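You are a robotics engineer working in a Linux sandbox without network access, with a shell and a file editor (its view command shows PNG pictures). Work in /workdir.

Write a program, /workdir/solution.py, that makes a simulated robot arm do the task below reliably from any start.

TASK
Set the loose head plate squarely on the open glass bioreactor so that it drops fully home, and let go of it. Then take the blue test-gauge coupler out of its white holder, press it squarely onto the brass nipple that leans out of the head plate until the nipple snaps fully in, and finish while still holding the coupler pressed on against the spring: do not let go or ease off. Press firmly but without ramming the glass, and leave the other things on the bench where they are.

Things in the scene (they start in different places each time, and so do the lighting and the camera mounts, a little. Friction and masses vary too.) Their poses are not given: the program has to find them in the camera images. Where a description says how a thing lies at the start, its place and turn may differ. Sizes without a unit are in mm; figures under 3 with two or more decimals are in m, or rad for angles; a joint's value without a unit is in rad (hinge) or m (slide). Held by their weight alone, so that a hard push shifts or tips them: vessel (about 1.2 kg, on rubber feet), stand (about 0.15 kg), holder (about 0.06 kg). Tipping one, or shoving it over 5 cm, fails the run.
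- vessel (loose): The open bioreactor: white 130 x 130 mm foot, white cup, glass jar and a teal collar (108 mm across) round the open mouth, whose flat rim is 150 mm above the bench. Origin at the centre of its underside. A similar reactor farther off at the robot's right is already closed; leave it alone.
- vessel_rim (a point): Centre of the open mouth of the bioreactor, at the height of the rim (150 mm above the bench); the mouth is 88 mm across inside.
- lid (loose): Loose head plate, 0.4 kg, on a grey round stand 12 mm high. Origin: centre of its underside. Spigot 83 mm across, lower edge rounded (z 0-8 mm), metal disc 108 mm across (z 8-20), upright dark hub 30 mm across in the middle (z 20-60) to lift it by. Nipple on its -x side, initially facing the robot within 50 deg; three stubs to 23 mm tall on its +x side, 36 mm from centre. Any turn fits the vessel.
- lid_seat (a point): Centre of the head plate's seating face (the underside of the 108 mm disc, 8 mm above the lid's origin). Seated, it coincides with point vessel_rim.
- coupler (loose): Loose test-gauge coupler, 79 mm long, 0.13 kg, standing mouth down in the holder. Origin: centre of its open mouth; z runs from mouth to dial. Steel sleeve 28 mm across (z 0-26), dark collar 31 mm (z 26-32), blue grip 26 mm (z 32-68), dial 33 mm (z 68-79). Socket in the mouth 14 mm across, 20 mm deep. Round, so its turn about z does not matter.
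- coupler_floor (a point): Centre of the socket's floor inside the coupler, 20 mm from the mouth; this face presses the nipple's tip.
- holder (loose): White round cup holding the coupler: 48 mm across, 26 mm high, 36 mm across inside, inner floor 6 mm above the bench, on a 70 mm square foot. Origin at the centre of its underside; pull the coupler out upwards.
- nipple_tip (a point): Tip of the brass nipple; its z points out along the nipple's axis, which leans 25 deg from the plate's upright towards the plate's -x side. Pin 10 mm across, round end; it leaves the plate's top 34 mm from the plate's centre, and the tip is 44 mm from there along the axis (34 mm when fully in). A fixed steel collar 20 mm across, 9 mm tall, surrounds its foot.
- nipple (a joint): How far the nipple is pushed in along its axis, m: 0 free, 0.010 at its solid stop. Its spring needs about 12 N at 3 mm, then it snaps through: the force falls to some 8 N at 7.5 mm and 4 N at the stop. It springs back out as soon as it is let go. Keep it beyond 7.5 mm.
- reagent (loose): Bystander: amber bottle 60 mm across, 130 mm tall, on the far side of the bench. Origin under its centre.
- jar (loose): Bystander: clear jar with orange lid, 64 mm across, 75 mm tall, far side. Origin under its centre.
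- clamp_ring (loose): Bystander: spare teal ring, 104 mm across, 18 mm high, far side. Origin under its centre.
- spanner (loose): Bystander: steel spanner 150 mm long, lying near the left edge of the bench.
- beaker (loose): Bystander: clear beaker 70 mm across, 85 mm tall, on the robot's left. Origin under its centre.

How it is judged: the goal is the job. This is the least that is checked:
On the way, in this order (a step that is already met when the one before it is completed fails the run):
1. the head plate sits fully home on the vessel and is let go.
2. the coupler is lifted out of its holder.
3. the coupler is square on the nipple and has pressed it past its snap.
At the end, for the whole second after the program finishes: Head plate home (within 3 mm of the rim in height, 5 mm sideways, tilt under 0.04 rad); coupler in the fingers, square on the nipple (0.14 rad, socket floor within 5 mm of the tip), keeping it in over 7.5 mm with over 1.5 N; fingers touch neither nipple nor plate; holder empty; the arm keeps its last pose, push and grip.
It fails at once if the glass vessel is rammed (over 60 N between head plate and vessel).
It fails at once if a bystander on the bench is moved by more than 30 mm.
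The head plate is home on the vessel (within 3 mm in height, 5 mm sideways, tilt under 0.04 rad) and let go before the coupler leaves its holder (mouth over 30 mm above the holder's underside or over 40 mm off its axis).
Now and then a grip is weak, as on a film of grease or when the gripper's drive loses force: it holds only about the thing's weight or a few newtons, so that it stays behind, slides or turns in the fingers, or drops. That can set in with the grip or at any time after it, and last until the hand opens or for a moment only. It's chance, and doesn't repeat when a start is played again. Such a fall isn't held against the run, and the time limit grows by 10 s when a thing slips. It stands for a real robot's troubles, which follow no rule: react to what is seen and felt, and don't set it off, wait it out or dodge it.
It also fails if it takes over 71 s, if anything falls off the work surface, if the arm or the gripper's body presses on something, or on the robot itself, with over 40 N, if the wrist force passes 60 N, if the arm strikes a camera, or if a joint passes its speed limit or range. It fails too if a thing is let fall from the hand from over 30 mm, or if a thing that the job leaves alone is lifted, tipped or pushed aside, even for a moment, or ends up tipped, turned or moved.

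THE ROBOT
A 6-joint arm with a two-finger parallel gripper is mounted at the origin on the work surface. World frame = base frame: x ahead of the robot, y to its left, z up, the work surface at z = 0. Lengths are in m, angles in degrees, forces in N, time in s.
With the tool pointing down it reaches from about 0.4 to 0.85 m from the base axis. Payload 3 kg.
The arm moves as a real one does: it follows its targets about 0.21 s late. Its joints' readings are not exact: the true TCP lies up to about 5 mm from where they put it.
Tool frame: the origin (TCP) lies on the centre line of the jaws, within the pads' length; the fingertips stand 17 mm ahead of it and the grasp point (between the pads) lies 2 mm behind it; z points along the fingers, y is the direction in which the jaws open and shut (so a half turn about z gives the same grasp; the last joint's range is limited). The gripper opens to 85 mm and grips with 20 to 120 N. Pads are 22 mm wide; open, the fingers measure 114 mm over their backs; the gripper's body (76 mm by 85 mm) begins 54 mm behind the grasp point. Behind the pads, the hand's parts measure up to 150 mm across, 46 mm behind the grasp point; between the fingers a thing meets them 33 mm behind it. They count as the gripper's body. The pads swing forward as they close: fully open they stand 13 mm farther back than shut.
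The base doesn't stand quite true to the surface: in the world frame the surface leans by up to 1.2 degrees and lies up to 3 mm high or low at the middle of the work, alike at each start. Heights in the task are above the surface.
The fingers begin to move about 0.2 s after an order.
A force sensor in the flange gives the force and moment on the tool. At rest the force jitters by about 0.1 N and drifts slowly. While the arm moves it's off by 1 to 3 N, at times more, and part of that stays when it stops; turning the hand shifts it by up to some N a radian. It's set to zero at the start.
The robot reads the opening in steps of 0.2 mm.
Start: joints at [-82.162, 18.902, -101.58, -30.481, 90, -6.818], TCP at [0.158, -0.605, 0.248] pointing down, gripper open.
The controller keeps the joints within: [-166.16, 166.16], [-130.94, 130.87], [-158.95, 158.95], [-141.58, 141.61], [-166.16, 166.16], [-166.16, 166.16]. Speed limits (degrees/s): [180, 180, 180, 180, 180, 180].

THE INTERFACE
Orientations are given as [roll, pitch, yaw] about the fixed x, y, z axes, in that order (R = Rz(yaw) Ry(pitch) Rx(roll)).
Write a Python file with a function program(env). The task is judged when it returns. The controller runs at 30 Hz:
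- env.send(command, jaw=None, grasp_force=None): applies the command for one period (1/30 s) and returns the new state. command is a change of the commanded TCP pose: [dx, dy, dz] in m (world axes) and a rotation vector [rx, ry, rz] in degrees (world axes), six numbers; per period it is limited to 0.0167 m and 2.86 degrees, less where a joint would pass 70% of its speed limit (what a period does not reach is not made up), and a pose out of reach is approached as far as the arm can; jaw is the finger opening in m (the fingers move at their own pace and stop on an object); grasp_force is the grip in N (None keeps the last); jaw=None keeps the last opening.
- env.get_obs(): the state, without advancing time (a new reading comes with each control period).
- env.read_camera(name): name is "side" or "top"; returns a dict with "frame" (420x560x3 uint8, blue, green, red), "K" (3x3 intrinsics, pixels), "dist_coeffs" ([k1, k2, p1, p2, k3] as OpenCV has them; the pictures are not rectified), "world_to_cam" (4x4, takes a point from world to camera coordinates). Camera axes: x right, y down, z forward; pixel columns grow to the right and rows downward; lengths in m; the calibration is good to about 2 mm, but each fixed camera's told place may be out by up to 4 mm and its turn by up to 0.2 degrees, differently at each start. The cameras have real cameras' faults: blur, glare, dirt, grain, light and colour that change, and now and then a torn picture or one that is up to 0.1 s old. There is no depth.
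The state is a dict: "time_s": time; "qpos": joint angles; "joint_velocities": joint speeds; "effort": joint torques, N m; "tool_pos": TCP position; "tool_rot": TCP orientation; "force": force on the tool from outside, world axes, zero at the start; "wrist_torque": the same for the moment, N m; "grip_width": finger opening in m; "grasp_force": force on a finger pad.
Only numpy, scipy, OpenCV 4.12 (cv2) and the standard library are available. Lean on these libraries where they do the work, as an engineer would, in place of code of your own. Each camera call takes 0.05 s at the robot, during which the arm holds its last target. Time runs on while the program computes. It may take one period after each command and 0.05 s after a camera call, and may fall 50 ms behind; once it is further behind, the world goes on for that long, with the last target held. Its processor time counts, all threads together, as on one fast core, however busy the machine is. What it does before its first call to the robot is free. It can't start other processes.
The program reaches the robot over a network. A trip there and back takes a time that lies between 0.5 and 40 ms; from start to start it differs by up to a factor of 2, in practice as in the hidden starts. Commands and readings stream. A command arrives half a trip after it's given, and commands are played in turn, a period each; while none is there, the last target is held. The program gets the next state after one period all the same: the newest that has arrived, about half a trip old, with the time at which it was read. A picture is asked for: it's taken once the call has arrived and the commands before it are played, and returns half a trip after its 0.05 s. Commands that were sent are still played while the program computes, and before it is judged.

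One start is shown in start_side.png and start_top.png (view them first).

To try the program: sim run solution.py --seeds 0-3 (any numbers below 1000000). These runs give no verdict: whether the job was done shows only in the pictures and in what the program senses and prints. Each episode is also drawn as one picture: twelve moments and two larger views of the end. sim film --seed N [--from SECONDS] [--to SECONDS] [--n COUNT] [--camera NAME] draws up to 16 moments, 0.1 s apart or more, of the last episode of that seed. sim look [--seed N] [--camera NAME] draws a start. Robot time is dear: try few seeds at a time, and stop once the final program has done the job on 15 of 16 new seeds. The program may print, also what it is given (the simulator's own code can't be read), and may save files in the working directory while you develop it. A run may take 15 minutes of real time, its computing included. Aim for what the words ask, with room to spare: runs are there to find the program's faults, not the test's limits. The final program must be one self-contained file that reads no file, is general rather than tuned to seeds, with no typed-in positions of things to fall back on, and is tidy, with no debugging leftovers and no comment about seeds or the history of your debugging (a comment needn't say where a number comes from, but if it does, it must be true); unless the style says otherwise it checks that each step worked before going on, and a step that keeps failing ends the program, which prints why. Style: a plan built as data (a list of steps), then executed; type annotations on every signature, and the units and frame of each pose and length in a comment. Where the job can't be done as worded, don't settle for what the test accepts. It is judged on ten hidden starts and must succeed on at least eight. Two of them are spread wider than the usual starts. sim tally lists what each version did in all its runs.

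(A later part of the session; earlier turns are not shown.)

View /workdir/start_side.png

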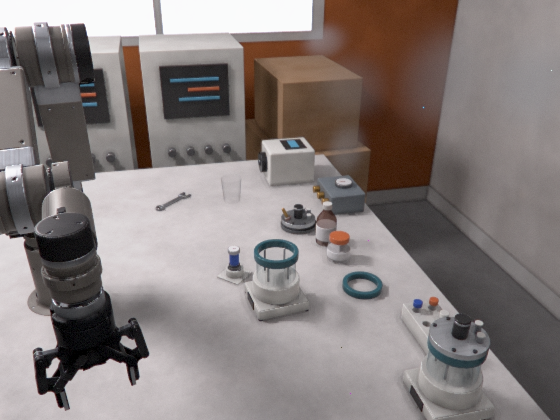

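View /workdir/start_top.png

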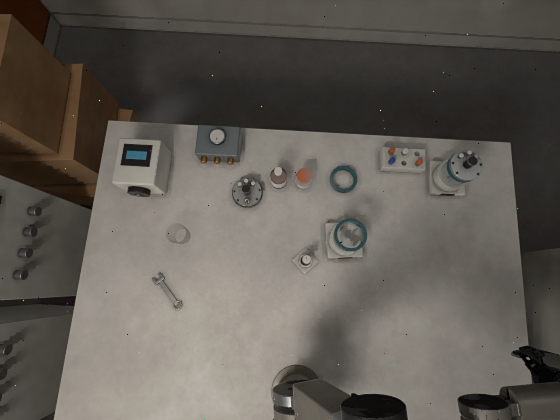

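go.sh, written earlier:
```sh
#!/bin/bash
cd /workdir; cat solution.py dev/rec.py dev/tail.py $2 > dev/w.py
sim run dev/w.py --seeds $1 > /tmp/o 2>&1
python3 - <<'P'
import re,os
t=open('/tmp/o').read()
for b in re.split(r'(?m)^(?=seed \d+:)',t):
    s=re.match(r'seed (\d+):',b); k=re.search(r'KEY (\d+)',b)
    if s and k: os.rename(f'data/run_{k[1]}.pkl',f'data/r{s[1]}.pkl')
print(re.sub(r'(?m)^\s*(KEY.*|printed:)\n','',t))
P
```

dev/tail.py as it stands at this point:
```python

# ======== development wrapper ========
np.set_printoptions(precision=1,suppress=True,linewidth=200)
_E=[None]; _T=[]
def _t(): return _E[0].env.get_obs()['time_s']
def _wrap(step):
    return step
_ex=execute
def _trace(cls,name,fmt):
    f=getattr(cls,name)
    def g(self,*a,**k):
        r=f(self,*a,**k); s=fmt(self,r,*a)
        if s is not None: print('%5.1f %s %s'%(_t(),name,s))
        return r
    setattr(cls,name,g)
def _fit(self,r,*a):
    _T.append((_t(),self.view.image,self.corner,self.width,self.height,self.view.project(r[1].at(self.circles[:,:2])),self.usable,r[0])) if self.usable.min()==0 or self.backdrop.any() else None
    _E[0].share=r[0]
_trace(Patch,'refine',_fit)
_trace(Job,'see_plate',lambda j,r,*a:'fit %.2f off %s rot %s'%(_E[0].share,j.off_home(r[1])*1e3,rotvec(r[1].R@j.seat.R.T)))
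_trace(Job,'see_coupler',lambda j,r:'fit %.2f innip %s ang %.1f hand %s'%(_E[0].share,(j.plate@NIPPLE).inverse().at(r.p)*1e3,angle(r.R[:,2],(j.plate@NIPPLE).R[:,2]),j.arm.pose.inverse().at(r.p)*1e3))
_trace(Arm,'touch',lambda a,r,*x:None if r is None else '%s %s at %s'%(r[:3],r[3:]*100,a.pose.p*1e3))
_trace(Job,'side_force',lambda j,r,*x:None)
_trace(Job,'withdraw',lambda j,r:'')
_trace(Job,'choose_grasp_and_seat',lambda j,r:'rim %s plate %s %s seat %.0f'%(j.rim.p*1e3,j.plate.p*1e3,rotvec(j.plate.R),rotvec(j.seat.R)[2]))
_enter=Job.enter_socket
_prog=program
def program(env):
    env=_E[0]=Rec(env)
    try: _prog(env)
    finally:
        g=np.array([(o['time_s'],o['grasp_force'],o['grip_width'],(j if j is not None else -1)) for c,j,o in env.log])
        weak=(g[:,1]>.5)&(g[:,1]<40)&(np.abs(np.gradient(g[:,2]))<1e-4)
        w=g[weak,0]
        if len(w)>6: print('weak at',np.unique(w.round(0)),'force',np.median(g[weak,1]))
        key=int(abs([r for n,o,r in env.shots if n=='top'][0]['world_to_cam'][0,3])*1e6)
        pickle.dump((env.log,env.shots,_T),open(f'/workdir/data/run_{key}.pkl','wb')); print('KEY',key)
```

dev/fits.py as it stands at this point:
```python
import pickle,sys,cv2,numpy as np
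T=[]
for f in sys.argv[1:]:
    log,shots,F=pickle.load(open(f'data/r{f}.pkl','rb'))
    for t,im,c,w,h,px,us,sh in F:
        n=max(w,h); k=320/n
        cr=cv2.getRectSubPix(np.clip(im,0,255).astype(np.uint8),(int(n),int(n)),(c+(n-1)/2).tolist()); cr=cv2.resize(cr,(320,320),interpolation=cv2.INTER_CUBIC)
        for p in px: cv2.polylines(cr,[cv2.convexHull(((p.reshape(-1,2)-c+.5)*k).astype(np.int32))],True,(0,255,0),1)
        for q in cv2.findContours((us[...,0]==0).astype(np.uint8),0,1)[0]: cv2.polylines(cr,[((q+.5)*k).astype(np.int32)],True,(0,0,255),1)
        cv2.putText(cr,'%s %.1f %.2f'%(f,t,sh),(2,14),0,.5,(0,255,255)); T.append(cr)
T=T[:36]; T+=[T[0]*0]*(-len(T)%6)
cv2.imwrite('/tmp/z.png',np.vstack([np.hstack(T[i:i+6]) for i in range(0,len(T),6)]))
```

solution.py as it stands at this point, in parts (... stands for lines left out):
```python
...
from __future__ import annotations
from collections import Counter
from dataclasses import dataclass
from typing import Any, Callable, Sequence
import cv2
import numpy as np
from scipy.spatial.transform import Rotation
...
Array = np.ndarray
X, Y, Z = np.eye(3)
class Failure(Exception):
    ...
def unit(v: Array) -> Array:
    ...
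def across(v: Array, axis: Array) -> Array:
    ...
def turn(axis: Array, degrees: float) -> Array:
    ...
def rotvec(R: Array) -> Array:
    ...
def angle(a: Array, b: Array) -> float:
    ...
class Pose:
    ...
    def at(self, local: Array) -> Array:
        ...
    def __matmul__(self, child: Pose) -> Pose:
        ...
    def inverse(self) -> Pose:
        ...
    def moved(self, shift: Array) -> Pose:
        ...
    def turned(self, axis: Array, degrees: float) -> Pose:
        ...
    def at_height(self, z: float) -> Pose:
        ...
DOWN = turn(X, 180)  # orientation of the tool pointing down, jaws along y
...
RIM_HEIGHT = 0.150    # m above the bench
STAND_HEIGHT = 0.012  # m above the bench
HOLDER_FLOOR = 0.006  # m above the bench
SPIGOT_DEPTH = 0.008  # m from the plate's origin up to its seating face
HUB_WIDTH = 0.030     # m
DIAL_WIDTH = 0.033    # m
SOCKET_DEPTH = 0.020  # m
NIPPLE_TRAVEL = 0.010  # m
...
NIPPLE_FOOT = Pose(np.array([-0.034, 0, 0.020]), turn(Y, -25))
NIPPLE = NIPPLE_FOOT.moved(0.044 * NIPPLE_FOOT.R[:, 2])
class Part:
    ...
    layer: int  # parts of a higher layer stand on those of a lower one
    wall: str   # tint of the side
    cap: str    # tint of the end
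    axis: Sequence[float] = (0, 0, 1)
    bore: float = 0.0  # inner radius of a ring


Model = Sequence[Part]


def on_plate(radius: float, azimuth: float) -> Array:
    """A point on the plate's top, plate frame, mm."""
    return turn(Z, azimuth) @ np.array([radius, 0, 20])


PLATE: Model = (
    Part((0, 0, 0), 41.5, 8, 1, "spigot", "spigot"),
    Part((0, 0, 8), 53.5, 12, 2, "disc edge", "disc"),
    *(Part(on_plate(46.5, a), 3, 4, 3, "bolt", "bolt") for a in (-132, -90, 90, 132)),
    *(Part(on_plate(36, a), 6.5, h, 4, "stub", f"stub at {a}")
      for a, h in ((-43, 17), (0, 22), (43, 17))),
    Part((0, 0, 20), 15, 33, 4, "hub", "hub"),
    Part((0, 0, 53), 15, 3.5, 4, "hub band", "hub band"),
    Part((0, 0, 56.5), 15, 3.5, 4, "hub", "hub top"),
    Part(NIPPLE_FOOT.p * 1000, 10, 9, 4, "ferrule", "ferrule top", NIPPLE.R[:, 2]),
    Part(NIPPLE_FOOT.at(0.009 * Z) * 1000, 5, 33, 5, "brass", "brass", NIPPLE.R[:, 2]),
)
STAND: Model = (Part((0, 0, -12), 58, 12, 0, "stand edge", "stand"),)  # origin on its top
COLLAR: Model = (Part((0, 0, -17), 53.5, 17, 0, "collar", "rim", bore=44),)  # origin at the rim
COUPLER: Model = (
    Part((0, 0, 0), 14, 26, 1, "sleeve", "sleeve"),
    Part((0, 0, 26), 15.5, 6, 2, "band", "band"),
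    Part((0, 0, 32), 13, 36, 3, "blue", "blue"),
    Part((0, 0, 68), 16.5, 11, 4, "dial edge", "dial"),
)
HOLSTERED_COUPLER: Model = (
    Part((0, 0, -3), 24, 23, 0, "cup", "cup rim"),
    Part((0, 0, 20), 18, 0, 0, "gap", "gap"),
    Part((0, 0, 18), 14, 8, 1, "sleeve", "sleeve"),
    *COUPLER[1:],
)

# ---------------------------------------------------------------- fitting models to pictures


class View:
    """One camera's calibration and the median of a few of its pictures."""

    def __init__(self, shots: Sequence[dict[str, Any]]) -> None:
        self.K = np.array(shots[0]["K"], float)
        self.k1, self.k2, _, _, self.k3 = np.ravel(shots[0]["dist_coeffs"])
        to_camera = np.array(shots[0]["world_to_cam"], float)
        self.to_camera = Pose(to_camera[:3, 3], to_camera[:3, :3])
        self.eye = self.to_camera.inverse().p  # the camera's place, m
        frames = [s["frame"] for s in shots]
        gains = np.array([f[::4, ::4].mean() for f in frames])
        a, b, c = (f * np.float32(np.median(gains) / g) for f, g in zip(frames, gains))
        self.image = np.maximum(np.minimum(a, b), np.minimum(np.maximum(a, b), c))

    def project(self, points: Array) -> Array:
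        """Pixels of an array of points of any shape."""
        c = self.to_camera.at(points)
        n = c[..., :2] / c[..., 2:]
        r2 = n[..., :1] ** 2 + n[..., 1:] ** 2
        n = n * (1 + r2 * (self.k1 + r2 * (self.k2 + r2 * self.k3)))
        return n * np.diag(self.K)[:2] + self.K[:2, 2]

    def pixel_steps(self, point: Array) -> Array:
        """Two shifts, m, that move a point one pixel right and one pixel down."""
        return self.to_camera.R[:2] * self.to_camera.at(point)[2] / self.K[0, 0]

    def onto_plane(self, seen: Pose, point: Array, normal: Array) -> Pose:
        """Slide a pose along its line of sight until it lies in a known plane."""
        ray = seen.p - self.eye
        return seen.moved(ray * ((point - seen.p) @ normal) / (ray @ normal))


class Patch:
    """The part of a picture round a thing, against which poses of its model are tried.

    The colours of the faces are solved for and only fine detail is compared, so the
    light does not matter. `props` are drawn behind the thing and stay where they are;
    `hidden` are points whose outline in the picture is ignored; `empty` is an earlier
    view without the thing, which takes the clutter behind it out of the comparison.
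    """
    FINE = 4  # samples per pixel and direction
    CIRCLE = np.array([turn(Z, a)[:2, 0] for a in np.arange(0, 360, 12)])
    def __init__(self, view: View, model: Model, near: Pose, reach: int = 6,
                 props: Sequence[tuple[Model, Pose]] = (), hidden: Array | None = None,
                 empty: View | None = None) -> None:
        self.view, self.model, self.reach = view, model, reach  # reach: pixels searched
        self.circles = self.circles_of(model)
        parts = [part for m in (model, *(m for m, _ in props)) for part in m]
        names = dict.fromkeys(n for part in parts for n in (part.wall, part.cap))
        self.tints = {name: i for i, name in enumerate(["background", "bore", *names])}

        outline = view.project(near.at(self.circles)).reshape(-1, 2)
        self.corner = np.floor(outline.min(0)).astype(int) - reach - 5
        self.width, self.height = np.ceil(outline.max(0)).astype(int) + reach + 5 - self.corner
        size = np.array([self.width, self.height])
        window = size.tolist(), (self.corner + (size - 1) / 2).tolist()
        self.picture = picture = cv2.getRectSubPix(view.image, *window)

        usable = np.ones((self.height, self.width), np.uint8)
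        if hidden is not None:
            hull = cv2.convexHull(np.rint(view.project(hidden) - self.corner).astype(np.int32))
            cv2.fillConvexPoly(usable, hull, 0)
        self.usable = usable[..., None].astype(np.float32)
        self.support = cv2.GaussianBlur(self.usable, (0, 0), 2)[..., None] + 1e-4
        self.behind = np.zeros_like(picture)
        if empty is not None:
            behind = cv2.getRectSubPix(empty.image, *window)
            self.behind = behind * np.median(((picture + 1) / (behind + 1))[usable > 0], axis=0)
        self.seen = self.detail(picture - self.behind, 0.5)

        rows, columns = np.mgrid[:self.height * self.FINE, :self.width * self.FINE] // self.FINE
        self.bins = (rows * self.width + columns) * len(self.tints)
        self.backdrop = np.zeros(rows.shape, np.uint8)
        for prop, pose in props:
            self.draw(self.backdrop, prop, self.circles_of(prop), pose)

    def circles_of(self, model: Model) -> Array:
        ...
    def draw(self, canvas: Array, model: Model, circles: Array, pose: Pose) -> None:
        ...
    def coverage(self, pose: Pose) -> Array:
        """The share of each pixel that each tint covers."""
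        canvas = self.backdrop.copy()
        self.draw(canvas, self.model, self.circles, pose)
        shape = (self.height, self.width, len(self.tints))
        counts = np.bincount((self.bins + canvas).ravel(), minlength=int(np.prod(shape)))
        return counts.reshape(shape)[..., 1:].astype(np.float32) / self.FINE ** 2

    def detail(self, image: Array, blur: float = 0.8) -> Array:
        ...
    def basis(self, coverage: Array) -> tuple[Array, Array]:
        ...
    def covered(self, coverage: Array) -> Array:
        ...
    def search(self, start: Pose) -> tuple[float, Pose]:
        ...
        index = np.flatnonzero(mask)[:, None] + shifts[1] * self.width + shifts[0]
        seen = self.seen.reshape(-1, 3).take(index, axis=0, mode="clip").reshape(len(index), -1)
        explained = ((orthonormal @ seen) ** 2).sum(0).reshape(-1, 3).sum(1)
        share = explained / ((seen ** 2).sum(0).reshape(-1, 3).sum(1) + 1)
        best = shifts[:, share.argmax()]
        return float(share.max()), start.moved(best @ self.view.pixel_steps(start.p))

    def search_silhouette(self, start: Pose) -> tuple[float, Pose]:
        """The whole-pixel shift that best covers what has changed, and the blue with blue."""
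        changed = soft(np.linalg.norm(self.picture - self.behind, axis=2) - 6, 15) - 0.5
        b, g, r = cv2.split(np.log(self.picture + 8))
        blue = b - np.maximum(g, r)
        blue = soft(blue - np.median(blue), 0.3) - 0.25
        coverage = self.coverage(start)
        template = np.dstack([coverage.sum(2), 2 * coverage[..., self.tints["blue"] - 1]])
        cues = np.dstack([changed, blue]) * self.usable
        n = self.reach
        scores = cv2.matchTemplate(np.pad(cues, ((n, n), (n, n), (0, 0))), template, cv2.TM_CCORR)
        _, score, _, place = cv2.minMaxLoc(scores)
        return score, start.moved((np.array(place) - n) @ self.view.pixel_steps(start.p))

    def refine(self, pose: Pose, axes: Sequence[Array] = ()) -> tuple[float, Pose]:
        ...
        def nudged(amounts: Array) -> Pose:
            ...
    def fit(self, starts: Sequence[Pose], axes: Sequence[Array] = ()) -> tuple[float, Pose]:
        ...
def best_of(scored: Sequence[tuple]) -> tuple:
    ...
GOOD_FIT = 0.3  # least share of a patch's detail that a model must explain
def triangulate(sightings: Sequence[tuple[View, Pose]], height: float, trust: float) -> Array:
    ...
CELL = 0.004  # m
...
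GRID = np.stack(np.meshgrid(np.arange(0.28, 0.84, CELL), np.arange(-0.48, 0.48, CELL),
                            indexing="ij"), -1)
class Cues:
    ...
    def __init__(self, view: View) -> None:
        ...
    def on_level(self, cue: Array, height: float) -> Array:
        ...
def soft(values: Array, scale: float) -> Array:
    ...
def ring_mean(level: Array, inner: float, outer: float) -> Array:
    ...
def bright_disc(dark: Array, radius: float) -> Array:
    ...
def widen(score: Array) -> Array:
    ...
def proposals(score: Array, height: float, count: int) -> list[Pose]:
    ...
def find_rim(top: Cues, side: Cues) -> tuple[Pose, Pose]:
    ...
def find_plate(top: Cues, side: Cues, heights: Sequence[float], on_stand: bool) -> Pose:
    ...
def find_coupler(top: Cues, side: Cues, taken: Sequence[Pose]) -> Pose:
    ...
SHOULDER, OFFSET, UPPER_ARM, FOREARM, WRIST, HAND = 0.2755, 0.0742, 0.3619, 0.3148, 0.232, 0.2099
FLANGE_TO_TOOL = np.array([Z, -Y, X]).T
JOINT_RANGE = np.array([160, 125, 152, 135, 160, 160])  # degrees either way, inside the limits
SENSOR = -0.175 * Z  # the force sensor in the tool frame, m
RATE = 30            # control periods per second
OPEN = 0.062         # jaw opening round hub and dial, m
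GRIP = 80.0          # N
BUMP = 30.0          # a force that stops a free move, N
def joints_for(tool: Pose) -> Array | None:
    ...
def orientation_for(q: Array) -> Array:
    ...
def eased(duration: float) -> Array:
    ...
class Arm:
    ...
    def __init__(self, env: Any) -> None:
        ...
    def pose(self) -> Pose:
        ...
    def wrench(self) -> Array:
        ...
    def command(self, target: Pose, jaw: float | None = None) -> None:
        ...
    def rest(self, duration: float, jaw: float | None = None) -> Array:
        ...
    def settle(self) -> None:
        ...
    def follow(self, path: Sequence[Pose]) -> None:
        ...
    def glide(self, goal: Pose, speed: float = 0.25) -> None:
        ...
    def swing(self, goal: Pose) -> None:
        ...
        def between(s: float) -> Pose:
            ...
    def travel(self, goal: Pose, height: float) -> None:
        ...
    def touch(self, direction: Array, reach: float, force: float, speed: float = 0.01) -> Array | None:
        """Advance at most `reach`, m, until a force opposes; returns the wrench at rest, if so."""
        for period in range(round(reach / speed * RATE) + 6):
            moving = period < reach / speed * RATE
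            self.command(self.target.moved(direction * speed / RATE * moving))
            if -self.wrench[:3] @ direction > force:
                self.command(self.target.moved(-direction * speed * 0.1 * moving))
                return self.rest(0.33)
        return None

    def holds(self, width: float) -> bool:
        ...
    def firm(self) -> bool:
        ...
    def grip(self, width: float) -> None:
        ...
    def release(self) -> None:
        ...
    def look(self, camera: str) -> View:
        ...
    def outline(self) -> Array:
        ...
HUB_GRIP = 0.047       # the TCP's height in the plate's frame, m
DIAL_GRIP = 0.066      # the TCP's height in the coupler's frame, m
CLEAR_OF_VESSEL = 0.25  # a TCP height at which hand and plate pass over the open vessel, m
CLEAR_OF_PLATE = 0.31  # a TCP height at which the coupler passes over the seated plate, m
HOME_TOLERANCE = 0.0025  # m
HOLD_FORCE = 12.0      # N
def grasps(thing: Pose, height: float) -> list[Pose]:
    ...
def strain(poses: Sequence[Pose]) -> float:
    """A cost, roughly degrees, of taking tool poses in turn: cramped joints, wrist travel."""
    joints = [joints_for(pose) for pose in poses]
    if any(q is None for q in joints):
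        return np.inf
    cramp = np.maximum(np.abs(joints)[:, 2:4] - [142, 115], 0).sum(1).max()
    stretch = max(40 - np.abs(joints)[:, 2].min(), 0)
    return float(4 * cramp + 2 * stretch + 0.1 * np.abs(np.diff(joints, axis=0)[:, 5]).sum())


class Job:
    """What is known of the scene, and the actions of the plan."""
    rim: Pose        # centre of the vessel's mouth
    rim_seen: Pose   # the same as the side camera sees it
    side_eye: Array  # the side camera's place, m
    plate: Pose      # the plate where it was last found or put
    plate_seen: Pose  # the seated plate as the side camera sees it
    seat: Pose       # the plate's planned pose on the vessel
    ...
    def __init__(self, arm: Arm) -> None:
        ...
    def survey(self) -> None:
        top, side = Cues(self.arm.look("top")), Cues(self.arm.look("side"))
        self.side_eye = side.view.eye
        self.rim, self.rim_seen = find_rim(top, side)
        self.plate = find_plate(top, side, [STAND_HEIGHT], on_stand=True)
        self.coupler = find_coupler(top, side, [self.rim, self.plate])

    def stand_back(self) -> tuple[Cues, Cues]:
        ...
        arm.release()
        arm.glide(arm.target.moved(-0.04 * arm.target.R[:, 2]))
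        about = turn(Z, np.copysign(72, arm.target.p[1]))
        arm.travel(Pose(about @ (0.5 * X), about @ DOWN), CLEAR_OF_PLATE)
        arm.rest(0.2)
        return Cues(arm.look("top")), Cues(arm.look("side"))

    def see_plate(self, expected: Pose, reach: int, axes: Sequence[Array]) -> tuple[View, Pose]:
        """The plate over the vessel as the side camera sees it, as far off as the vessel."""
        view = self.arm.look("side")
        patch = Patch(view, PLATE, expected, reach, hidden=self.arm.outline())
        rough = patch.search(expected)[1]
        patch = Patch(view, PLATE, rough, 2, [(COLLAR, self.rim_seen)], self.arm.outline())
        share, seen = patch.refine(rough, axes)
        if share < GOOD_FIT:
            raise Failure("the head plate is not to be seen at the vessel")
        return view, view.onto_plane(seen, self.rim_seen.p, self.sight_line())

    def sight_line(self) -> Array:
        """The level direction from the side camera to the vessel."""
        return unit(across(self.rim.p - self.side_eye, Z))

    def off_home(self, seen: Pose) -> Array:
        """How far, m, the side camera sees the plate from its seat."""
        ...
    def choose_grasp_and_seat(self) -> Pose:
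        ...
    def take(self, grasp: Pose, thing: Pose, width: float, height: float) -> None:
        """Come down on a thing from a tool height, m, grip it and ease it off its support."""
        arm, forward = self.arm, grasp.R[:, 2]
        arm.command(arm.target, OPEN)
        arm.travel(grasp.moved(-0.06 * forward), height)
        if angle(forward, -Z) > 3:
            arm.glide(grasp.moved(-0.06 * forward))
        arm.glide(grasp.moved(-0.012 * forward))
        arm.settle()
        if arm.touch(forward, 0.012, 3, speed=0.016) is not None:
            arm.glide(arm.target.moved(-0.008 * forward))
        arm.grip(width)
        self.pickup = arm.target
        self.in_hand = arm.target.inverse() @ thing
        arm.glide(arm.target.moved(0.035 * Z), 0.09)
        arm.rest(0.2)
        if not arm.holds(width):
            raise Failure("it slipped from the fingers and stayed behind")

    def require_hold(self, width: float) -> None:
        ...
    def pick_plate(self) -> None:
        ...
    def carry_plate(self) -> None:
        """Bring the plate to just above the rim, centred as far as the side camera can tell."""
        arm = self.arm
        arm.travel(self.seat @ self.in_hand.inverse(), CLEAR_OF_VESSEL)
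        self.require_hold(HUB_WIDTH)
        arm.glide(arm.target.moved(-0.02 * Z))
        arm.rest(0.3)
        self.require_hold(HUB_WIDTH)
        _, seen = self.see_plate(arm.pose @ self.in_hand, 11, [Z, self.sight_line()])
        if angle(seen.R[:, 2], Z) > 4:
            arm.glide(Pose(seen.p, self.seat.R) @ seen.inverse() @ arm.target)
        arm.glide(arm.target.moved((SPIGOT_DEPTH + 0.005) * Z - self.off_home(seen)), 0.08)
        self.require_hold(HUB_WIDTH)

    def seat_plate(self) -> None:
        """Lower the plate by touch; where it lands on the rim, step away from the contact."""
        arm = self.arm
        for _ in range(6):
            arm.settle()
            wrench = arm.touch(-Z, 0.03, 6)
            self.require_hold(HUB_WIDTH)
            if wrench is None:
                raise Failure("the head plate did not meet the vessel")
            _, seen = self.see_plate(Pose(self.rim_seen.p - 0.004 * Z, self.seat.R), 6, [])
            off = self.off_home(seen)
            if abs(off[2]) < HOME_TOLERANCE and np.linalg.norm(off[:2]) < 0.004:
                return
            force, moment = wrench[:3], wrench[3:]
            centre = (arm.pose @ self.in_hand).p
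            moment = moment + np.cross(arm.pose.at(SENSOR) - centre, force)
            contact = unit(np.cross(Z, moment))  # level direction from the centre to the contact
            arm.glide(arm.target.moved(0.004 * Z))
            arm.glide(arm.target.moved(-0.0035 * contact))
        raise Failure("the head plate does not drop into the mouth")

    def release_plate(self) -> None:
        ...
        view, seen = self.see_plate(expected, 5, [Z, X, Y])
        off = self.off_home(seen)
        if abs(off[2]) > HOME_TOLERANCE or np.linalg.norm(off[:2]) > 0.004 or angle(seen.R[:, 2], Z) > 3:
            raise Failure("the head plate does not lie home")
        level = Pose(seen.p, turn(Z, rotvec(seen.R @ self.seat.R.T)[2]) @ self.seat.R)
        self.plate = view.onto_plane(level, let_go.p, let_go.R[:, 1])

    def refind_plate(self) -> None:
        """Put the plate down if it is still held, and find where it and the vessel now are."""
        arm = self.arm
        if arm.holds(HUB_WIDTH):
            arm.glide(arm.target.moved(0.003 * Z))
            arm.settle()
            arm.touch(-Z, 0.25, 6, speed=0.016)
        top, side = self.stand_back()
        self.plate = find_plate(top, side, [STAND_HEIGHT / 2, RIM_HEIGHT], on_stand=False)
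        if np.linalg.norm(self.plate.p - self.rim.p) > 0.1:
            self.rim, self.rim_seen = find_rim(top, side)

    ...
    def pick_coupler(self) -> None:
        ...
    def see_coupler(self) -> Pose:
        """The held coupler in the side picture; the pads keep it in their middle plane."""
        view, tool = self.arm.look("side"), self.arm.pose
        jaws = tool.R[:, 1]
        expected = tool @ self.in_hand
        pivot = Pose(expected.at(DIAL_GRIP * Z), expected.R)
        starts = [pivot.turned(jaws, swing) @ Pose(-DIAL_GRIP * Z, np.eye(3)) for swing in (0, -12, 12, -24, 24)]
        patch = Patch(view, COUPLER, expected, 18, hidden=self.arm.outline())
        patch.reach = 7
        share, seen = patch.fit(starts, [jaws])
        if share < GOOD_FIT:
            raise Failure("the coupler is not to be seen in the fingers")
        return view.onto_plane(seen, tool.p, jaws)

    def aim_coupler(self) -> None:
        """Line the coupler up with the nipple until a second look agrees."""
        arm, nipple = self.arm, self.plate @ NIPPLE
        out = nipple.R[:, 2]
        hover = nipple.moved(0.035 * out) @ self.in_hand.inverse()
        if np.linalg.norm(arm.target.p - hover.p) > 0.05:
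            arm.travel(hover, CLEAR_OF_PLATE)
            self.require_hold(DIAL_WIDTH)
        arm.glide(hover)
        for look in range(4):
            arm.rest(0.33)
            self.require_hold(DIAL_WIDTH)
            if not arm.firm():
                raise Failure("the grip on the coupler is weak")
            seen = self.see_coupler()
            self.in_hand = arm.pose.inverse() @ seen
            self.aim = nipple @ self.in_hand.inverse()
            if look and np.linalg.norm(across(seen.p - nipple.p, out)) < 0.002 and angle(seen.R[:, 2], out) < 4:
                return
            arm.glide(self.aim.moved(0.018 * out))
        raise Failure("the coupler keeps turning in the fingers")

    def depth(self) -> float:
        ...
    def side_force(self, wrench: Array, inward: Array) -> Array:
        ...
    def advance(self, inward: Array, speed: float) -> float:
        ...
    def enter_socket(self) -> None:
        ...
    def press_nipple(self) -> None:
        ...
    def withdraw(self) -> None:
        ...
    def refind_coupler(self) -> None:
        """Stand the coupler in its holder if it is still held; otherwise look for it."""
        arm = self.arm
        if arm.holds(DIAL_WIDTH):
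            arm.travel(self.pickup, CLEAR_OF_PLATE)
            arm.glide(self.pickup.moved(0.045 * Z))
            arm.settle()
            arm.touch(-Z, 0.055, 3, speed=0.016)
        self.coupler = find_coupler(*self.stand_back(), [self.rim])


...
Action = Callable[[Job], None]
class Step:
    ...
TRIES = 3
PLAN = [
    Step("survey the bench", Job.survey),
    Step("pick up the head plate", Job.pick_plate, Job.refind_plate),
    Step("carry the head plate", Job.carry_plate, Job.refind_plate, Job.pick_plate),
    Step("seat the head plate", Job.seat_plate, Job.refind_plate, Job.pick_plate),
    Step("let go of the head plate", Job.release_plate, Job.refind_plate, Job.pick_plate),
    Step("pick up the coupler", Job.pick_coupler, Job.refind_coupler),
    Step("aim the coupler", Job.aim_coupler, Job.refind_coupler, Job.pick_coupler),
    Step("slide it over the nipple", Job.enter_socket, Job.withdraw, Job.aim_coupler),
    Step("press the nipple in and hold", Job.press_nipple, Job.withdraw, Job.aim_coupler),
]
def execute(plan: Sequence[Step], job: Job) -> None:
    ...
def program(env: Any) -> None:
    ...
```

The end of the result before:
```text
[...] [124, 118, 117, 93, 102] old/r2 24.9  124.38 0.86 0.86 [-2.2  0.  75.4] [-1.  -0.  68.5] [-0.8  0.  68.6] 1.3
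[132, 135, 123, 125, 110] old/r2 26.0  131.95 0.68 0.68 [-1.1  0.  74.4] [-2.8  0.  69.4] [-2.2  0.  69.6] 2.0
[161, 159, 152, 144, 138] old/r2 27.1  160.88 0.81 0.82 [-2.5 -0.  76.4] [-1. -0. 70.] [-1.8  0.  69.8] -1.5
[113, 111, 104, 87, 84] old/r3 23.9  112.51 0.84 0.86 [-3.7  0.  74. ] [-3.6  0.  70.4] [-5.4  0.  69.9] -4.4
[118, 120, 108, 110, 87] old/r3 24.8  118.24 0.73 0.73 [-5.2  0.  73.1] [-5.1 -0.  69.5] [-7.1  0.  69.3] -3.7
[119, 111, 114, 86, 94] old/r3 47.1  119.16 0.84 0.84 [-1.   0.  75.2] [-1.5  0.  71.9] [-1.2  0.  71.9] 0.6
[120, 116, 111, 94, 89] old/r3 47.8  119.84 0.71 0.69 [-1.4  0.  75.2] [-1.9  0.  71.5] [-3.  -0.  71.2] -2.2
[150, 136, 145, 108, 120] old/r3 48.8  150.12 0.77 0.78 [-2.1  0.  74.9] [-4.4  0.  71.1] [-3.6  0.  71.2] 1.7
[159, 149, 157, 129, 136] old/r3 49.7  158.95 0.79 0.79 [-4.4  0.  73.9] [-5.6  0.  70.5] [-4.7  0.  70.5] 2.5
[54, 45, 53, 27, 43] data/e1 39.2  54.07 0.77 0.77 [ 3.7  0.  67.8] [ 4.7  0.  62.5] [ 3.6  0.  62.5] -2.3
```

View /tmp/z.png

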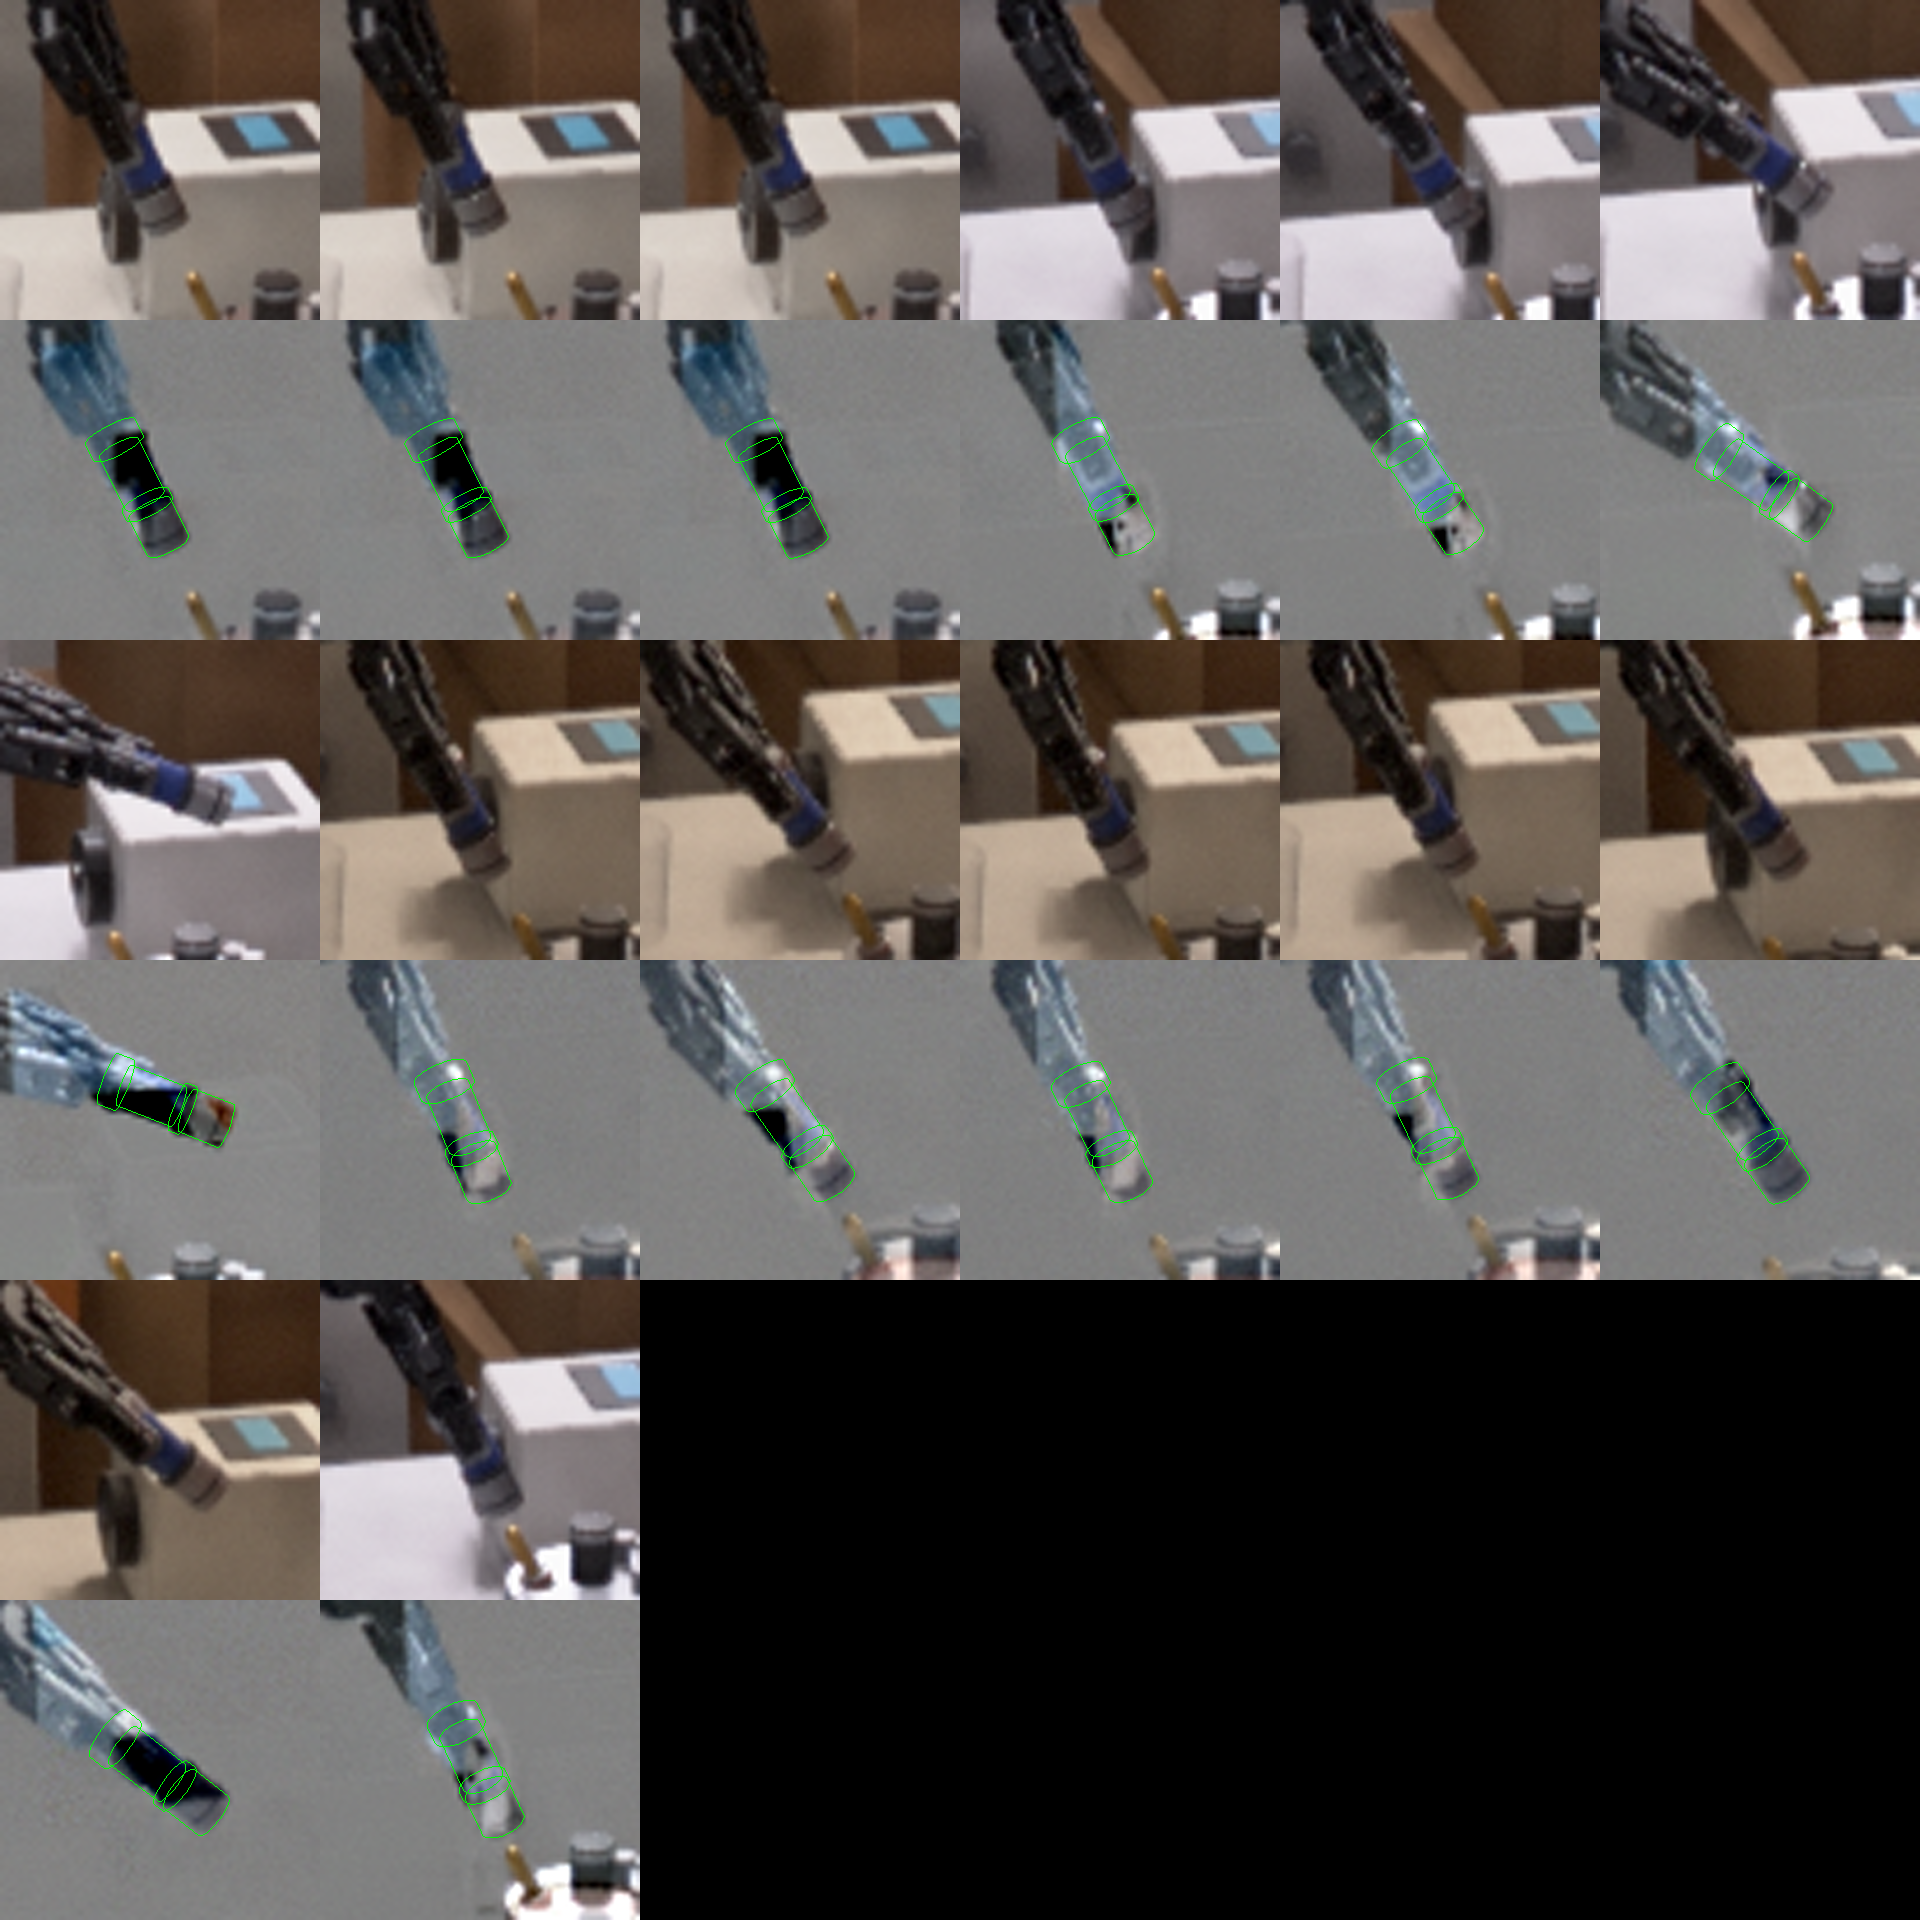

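```bash
cd /workdir; python3 - <<'E'
s=open('solution.py').read()
def rep(a,b):
    global s
    assert s.count(a)>=1,a
    s=s.replace(a,b)
def between(a,b,new):
    global s
    i=s.index(a); j=s.index(b,i); s=s[:i]+new+s[j:]
rep('''    light does not matter. `props` are drawn behind the thing and stay where they are;
    `hidden` are points whose outline in the picture is ignored; `empty` is an earlier
    view without the thing, which takes the clutter behind it out of the comparison.
''','''    light does not matter. `under` and `over` are other things, drawn where they are;
    `hidden` are points whose outline in the picture is ignored; `empty` is an earlier
    view without the thing, which takes the clutter behind it out of the comparison.
''')
rep('''props: Sequence[tuple[Model, Pose]] = (), hidden: Array | None = None,
                 empty: View | None = None) -> None:''','''under: Placed | None = None, over: Placed | None = None,
                 hidden: Array | None = None, empty: View | None = None) -> None:''')
rep("parts = [part for m in (model, *(m for m, _ in props)) for part in m]","parts = [*model, *(part for other in (under, over) if other for part in other[0])]")
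rep('''        self.backdrop = np.zeros(rows.shape, np.uint8)
        for prop, pose in props:
            self.draw(self.backdrop, prop, self.circles_of(prop), pose)
''','''        self.under, self.over = np.zeros((2, *rows.shape), np.uint8)
        for canvas, other in ((self.under, under), (self.over, over)):
            if other:
                self.draw(canvas, other[0], self.circles_of(other[0]), other[1])
''')
rep('''        canvas = self.backdrop.copy()
        self.draw(canvas, self.model, self.circles, pose)
''','''        canvas = self.under.copy()
        self.draw(canvas, self.model, self.circles, pose)
        cv2.copyTo(self.over, self.over, canvas)
''')
rep("Model = Sequence[Part]\n","Model = Sequence[Part]\nPlaced = tuple[Model, Pose]\n")
rep('''    Part((0, 0, 0), 14, 26, 1, "sleeve", "sleeve"),
''','''    Part((0, 0, 0), 14, 26, 1, "sleeve", "sleeve"),
''')
rep('''COUPLER: Model = (
    Part((0, 0, 0), 14''','''SEATED_PLATE: Model = (Part((0, 0, -9), 53.5, 17, 0, "collar", "rim"), *PLATE[1:])
COUPLER: Model = (
    Part((0, 0, 0), 14''')
rep("direction * speed * 0.1 * moving","direction * speed * 0.13 * moving")
rep("    side_eye: Array  # the side camera's place, m\n","    scenery: View    # the side view with nothing above the vessel\n")
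rep("    plate_seen: Pose  # the seated plate as the side camera sees it\n","")
rep("self.side_eye = side.view.eye","self.scenery = side.view")
rep("self.side_eye","self.scenery.eye")
between("    def see_plate(","    def sight_line(",'''    def see_plate(self, expected: Pose, axes: Sequence[Array], resting: bool) -> Pose:
        """The plate at the vessel in the side picture, taken to be as far off as the vessel."""
        view, hand = self.arm.look("side"), self.arm.outline()
        if resting:
            rough = Patch(view, SEATED_PLATE, expected, 5, hidden=hand).search(expected)[1]
        else:
            rough = Patch(view, PLATE, expected, 11, hidden=hand, empty=self.scenery).search(expected)[1]
        for _ in range(1 + resting):
            share, rough = Patch(view, PLATE, rough, 2, under=(COLLAR, self.rim_seen),
                                 hidden=hand).refine(rough, axes)
            collar = Patch(view, COLLAR, self.rim_seen, 3, over=(PLATE, rough), hidden=hand)
            self.rim_seen = collar.refine(self.rim_seen)[1]
        if share < GOOD_FIT:
            raise Failure("the head plate is not to be seen at the vessel")
        return view.onto_plane(rough, self.rim_seen.p, self.sight_line())

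''')
rep("_, seen = self.see_plate(arm.pose @ self.in_hand, 11, [Z, self.sight_line()])","seen = self.see_plate(arm.pose @ self.in_hand, [Z, self.sight_line()], resting=False)")
rep("(SPIGOT_DEPTH + 0.005) * Z","(SPIGOT_DEPTH + 0.007) * Z")
between("    def seat_plate(","    def refind_plate(",'''    def see_resting_plate(self, axes: Sequence[Array]) -> Pose:
        return self.see_plate(Pose(self.rim_seen.p - SPIGOT_DEPTH * Z, self.seat.R), axes, resting=True)

    def seat_plate(self) -> None:
        """Lower the plate by touch until it is seen to be home or is felt to be in the mouth."""
        arm, sight, in_mouth = self.arm, self.sight_line(), False
        for _ in range(5):
            arm.settle()
            wrench = arm.touch(-Z, 0.03, 5)
            self.require_hold(HUB_WIDTH)
            if wrench is None:
                raise Failure("the head plate did not meet the vessel")
            off = self.off_home(self.see_resting_plate([]))
            if off[2] < HOME_TOLERANCE * (2.5 if in_mouth else 1) and np.linalg.norm(off[:2]) < 0.004:
                return
            # The camera cannot tell near from far, but the moment shows which side has landed.
            lever = arm.pose.at(SENSOR) - (arm.pose @ self.in_hand).p
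            landed = np.cross(Z, wrench[3:] + np.cross(lever, wrench[:3]))
            step = -np.sign(landed @ sight) * 0.007 * sight - across(off, Z)
            arm.glide(arm.target.at_height(arm.pose.p[2] + 0.0012))
            arm.settle()
            in_mouth = arm.touch(unit(step), np.linalg.norm(step), 1.8, speed=0.007) is not None
            if in_mouth:
                arm.glide(arm.target.moved(-0.003 * unit(step)))
        raise Failure("the head plate does not drop into the mouth")

    def release_plate(self) -> None:
        """Let go, and check that the plate lies home and level."""
        arm = self.arm
        arm.command(arm.target.moved(0.0005 * Z))
        arm.release()
        let_go = arm.pose
        arm.glide(arm.target.moved(0.04 * Z), 0.15)
        arm.glide(arm.target.at_height(CLEAR_OF_PLATE))
        seen = self.see_resting_plate([Z, X, Y])
        off = self.off_home(seen)
        if off[2] > 1.6 * HOME_TOLERANCE or np.linalg.norm(off[:2]) > 0.005 or angle(seen.R[:, 2], Z) > 3.5:
            raise Failure("the head plate does not lie home")
        level = Pose(seen.p, turn(Z, rotvec(seen.R @ self.seat.R.T)[2]) @ self.seat.R)
        self.plate = self.scenery.onto_plane(level, let_go.p, let_go.R[:, 1])

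''')
between("        pivot = Pose(expected.at","    def aim_coupler(",'''        pads = Pose(tool.p, expected.R)
        patch = Patch(view, COUPLER, expected, 18, hidden=self.arm.outline(), empty=self.scenery)
        swung = [pads.turned(jaws, swing) @ pads.inverse() @ expected for swing in range(-30, 31, 10)]
        share, seen = patch.refine(best_of([patch.search_silhouette(s, 10) for s in swung])[1], [jaws])
        if angle(seen.R[:, 2], expected.R[:, 2]) < 5:  # less than the picture can tell
            share, seen = patch.refine(Pose(seen.p, expected.R))
        seen = view.onto_plane(seen, tool.p, jaws)
        if share < GOOD_FIT or abs(seen.inverse().at(tool.p)[0]) > 0.022:
            raise Failure("the coupler is not to be seen in the fingers")
        return seen

''')
rep("def search_silhouette(self, start: Pose)","def search_silhouette(self, start: Pose, reach: int)")
rep('''        n = self.reach
        scores = cv2.matchTemplate(np.pad(cues, ((n, n), (n, n), (0, 0))), template, cv2.TM_CCORR)
''','''        scores = cv2.matchTemplate(np.pad(cues, ((reach,), (reach,), (0,))), template, cv2.TM_CCORR)
''')
rep("(np.array(place) - n)","(np.array(place) - reach)")
rep("3, speed=0.016)","3, speed=0.012)")
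rep("6, speed=0.016)","5, speed=0.012)")
open('solution.py','w').write(s)

s=open('dev/tail.py').read()
rep("_T.append((_t(),self.view.image,self.corner,self.width,self.height,self.view.project(r[1].at(self.circles[:,:2])),self.usable,r[0])) if self.usable.min()==0 or self.backdrop.any() else None",
"_T.append((_t(),self.picture.clip(0,255).astype(np.uint8),self.view.project(r[1].at(self.circles[:,:2]))-self.corner,self.usable.astype(np.uint8),r[0],len(self.model),_t()>1.5))")
rep("j.off_home(r[1])*1e3,rotvec(r[1].R@j.seat.R.T)","j.off_home(r)*1e3,rotvec(r.R@j.seat.R.T)")
rep("env.shots,_T)","env.shots[:84],_T)")
s+='''
_adv=Job.advance
def _advance(j,inward,speed):
    f=_adv(j,inward,speed); _P.append((_t(),j.depth()*1e3,f,*(j.side_force(j.arm.wrench,inward)@(j.plate@NIPPLE).R)[:2],*((j.arm.pose.p-j.aim.p)@(j.plate@NIPPLE).R*1e3)[:2])); return f
_P=[]; Job.advance=_advance
_prog2=program
def program(env):
    try: _prog2(env)
    finally:
        if _P:
            P=np.array(_P); i=np.nonzero(P[:,2]>2)[0]
            print('first 2N at depth %.1f, end depth %.1f, max side %.1f, end side'%(P[i[0],1] if len(i) else -99,P[-1,1],np.hypot(P[:,3],P[:,4]).max()),P[-1,3:5],'drift',P[-1,5:],'end t %.1f'%P[-1,0])
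'''
open('dev/tail.py','w').write(s)
E
cat > dev/fits.py <<'E'
import pickle,sys,cv2,numpy as np
T=[]
for f in sys.argv[1:]:
    log,shots,F=pickle.load(open(f'data/r{f}.pkl','rb'))
    for i,(t,im,px,us,sh,n,late) in enumerate(F):
        if not late or n==1 or any(G[0]-t<.25 and G[5]==n for G in F[i+1:]): continue
        k=320/max(im.shape[:2]); cr=np.zeros((320,320,3),np.uint8); z=cv2.resize(im,None,fx=k,fy=k,interpolation=cv2.INTER_CUBIC)[:320,:320]; cr[:z.shape[0],:z.shape[1]]=z
        for p in px: cv2.polylines(cr,[cv2.convexHull(((p.reshape(-1,2)+.5)*k).astype(np.int32))],True,(0,255,0),1)
        cv2.putText(cr,'%s %.1f %.2f'%(f,t,sh),(2,14),0,.5,(0,255,255)); T.append(cr)
T=T[:36]; T+=[T[0]*0]*(-len(T)%6)
cv2.imwrite('/tmp/z.png',np.vstack([np.hstack(T[i:i+6]) for i in range(0,len(T),6)]))
E
dev/go.sh 0-3
```

```text
seed 0: ran (33.62 s, 0.46 s of it while the program computed)
  peaks (forces smoothed over 0.04 s; joint_speed as a share of its limit): {'wrist_N': 15.28, 'joint_speed': 0.45}
      0.7 choose_grasp_and_seat rim [655.1 151.7 147.9] plate [ 625.  -234.2    7.9] [  0.    0.  -53.6] seat -20
     11.0 see_plate fit 0.67 off [ 2.8 -0.8 43.6] rot [0.  0.2 1.4]
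     14.0 touch [-3.5 -0.4 13.1] [-33.3  47.7  -0.3] at [653.1 152.5 189.4]
     14.2 see_plate fit 0.68 off [-0.   0.   2.1] rot [0. 0. 0.]
     16.1 see_plate fit 0.76 off [ 0.4 -0.1  2.1] rot [-0.1 -0.5  1.5]
     24.9 see_coupler fit 0.86 innip [-1.7 -0.5 34.8] ang 0.1 hand [-4.   0.  68.5]
     25.8 see_coupler fit 0.83 innip [ 0.3 -0.2 19.3] ang 0.2 hand [-1.7  0.  67.8]
    Done: the nipple snapped at 11 N and is held at its stop with 16 N.
    first 2N at depth 18.6, end depth 30.5, max side 1.8, end side [-0.3 -0.5] drift [ 2.6 -0.1] end t 32.0
seed 1: ran (49.13 s, 0.96 s of it while the program computed)
  peaks (forces smoothed over 0.04 s; joint_speed as a share of its limit): {'wrist_N': 20.04, 'joint_speed': 0.46}
      0.9 choose_grasp_and_seat rim [ 463.8 -168.9  141.9] plate [592.3 227.8   6.6] [ 0.   0.  13.3] seat 180
     15.3 see_plate fit 0.61 off [-8.1  1.5 54.5] rot [0.1 0.8 0.3]
     17.5 touch [ 0.8 -4.5  1.1] [-101.3   -8.6    2.4] at [ 471.8 -171.1  187.3]
     17.7 see_plate fit 0.69 off [-0.4  0.1  9.8] rot [0. 0. 0.]
     21.4 touch [-3.4  0.3 10.5] [23.7 77.6 -4.7] at [ 474.5 -163.9  183. ]
     21.7 see_plate fit 0.68 off [ 1.  -0.2  3.3] rot [0. 0. 0.]
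     23.6 touch [-0.   8.2 -0.9] [145.    2.1  -7.1] at [ 473.9 -164.   182.4]
     25.9 touch [-4.4  1.4 12.8] [59.3 79.2  2.9] at [ 475.1 -164.6  176.4]
     26.1 see_plate fit 0.65 off [ 1.5 -0.3  2.9] rot [0. 0. 0.]
     28.1 see_plate fit 0.70 off [ 1.2 -0.1  1.8] rot [-0.5 -0.1  0.6]
     39.0 see_coupler fit 0.42 innip [23.2  0.2 11.2] ang 17.0 hand [-22.5   0.   91.5]
     40.0 see_coupler fit 0.67 innip [-5.2  1.6 17.9] ang 5.0 hand [-16.4   0.   89.3]
     40.8 see_coupler fit 0.65 innip [ 0.6  2.8 17.9] ang 0.9 hand [-16.    0.   90.8]
     41.5 see_coupler fit 0.64 innip [ 0.1  0.2 17.7] ang 0.1 hand [-16.1   0.   91.3]
    Done: the nipple snapped at 11 N and is held at its stop with 12 N.
    first 2N at depth 16.4, end depth 28.3, max side 2.0, end side [ 1. -0.] drift [3.  0.5] end t 47.5
seed 2: ran (34.25 s, 0.69 s of it while the program computed)
  peaks (forces smoothed over 0.04 s; joint_speed as a share of its limit): {'wrist_N': 15.96, 'joint_speed': 0.45}
      1.0 choose_grasp_and_seat rim [629.  189.9 150.6] plate [ 627.7 -256.2   11.6] [  0.    0.  -32.8] seat -10
     11.4 see_plate fit 0.74 off [ 0.9 -0.2 39.3] rot [-0.  -0.4  1.8]
     14.4 touch [-2.1 -1.4 11.8] [-15.7  38.    0.1] at [628.8 189.8 193. ]
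     14.6 see_plate fit 0.74 off [ 0.5 -0.1  1.6] rot [0. 0. 0.]
     16.5 see_plate fit 0.76 off [ 0.4 -0.4  2.5] rot [ 1.6 -0.7  0.9]
     25.1 see_coupler fit 0.85 innip [ 1.1 -1.3 34.3] ang 0.2 hand [-1.7  0.  69.4]
     25.9 see_coupler fit 0.88 innip [-1.   1.  17.8] ang 0.1 hand [-0.1  0.  70.3]
    Done: the nipple snapped at 12 N and is held at its stop with 17 N.
    first 2N at depth 22.1, end depth 33.7, max side 1.6, end side [-0.7 -0.4] drift [ 1.8 -0.1] end t 32.6
seed 3: ran (33.55 s, 0.43 s of it while the program computed)
  peaks (forces smoothed over 0.04 s; joint_speed as a share of its limit): {'wrist_N': 16.45, 'joint_speed': 0.46}
      0.7 choose_grasp_and_seat rim [618.8 114.1 145.5] plate [ 608.5 -269.7    8.1] [ 0.   0.  14.9] seat -10
     10.8 see_plate fit 0.70 off [ 1.5 -0.4 42.3] rot [-0.4 -1.5  0.2]
     13.9 touch [-2.4  0.3 12.9] [70.1 43.8 12.8] at [618.  114.1 189.4]
     14.1 see_plate fit 0.70 off [-0.6  0.2  0.6] rot [0. 0. 0.]
     15.9 see_plate fit 0.74 off [ 0.2 -0.1  0.3] rot [ 0.3 -0.8  0.3]
     24.8 see_coupler fit 0.83 innip [-1.5 -1.3 32.5] ang 0.2 hand [-4.3 -0.  71.2]
     25.7 see_coupler fit 0.69 innip [-1.   1.3 19.1] ang 0.1 hand [-3.  -0.  70.8]
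    Done: the nipple snapped at 11 N and is held at its stop with 18 N.
    first 2N at depth 19.3, end depth 31.1, max side 1.5, end side [-0.4 -0.3] drift [ 2.3 -0.5] end t 31.9
seed 0 drawn, picture: /workdir/pics/film_25_0.png
seed 1 drawn, picture: /workdir/pics/film_25_1.png
seed 2 drawn, picture: /workdir/pics/film_25_2.png
seed 3 drawn, picture: /workdir/pics/film_25_3.png
4 run
```

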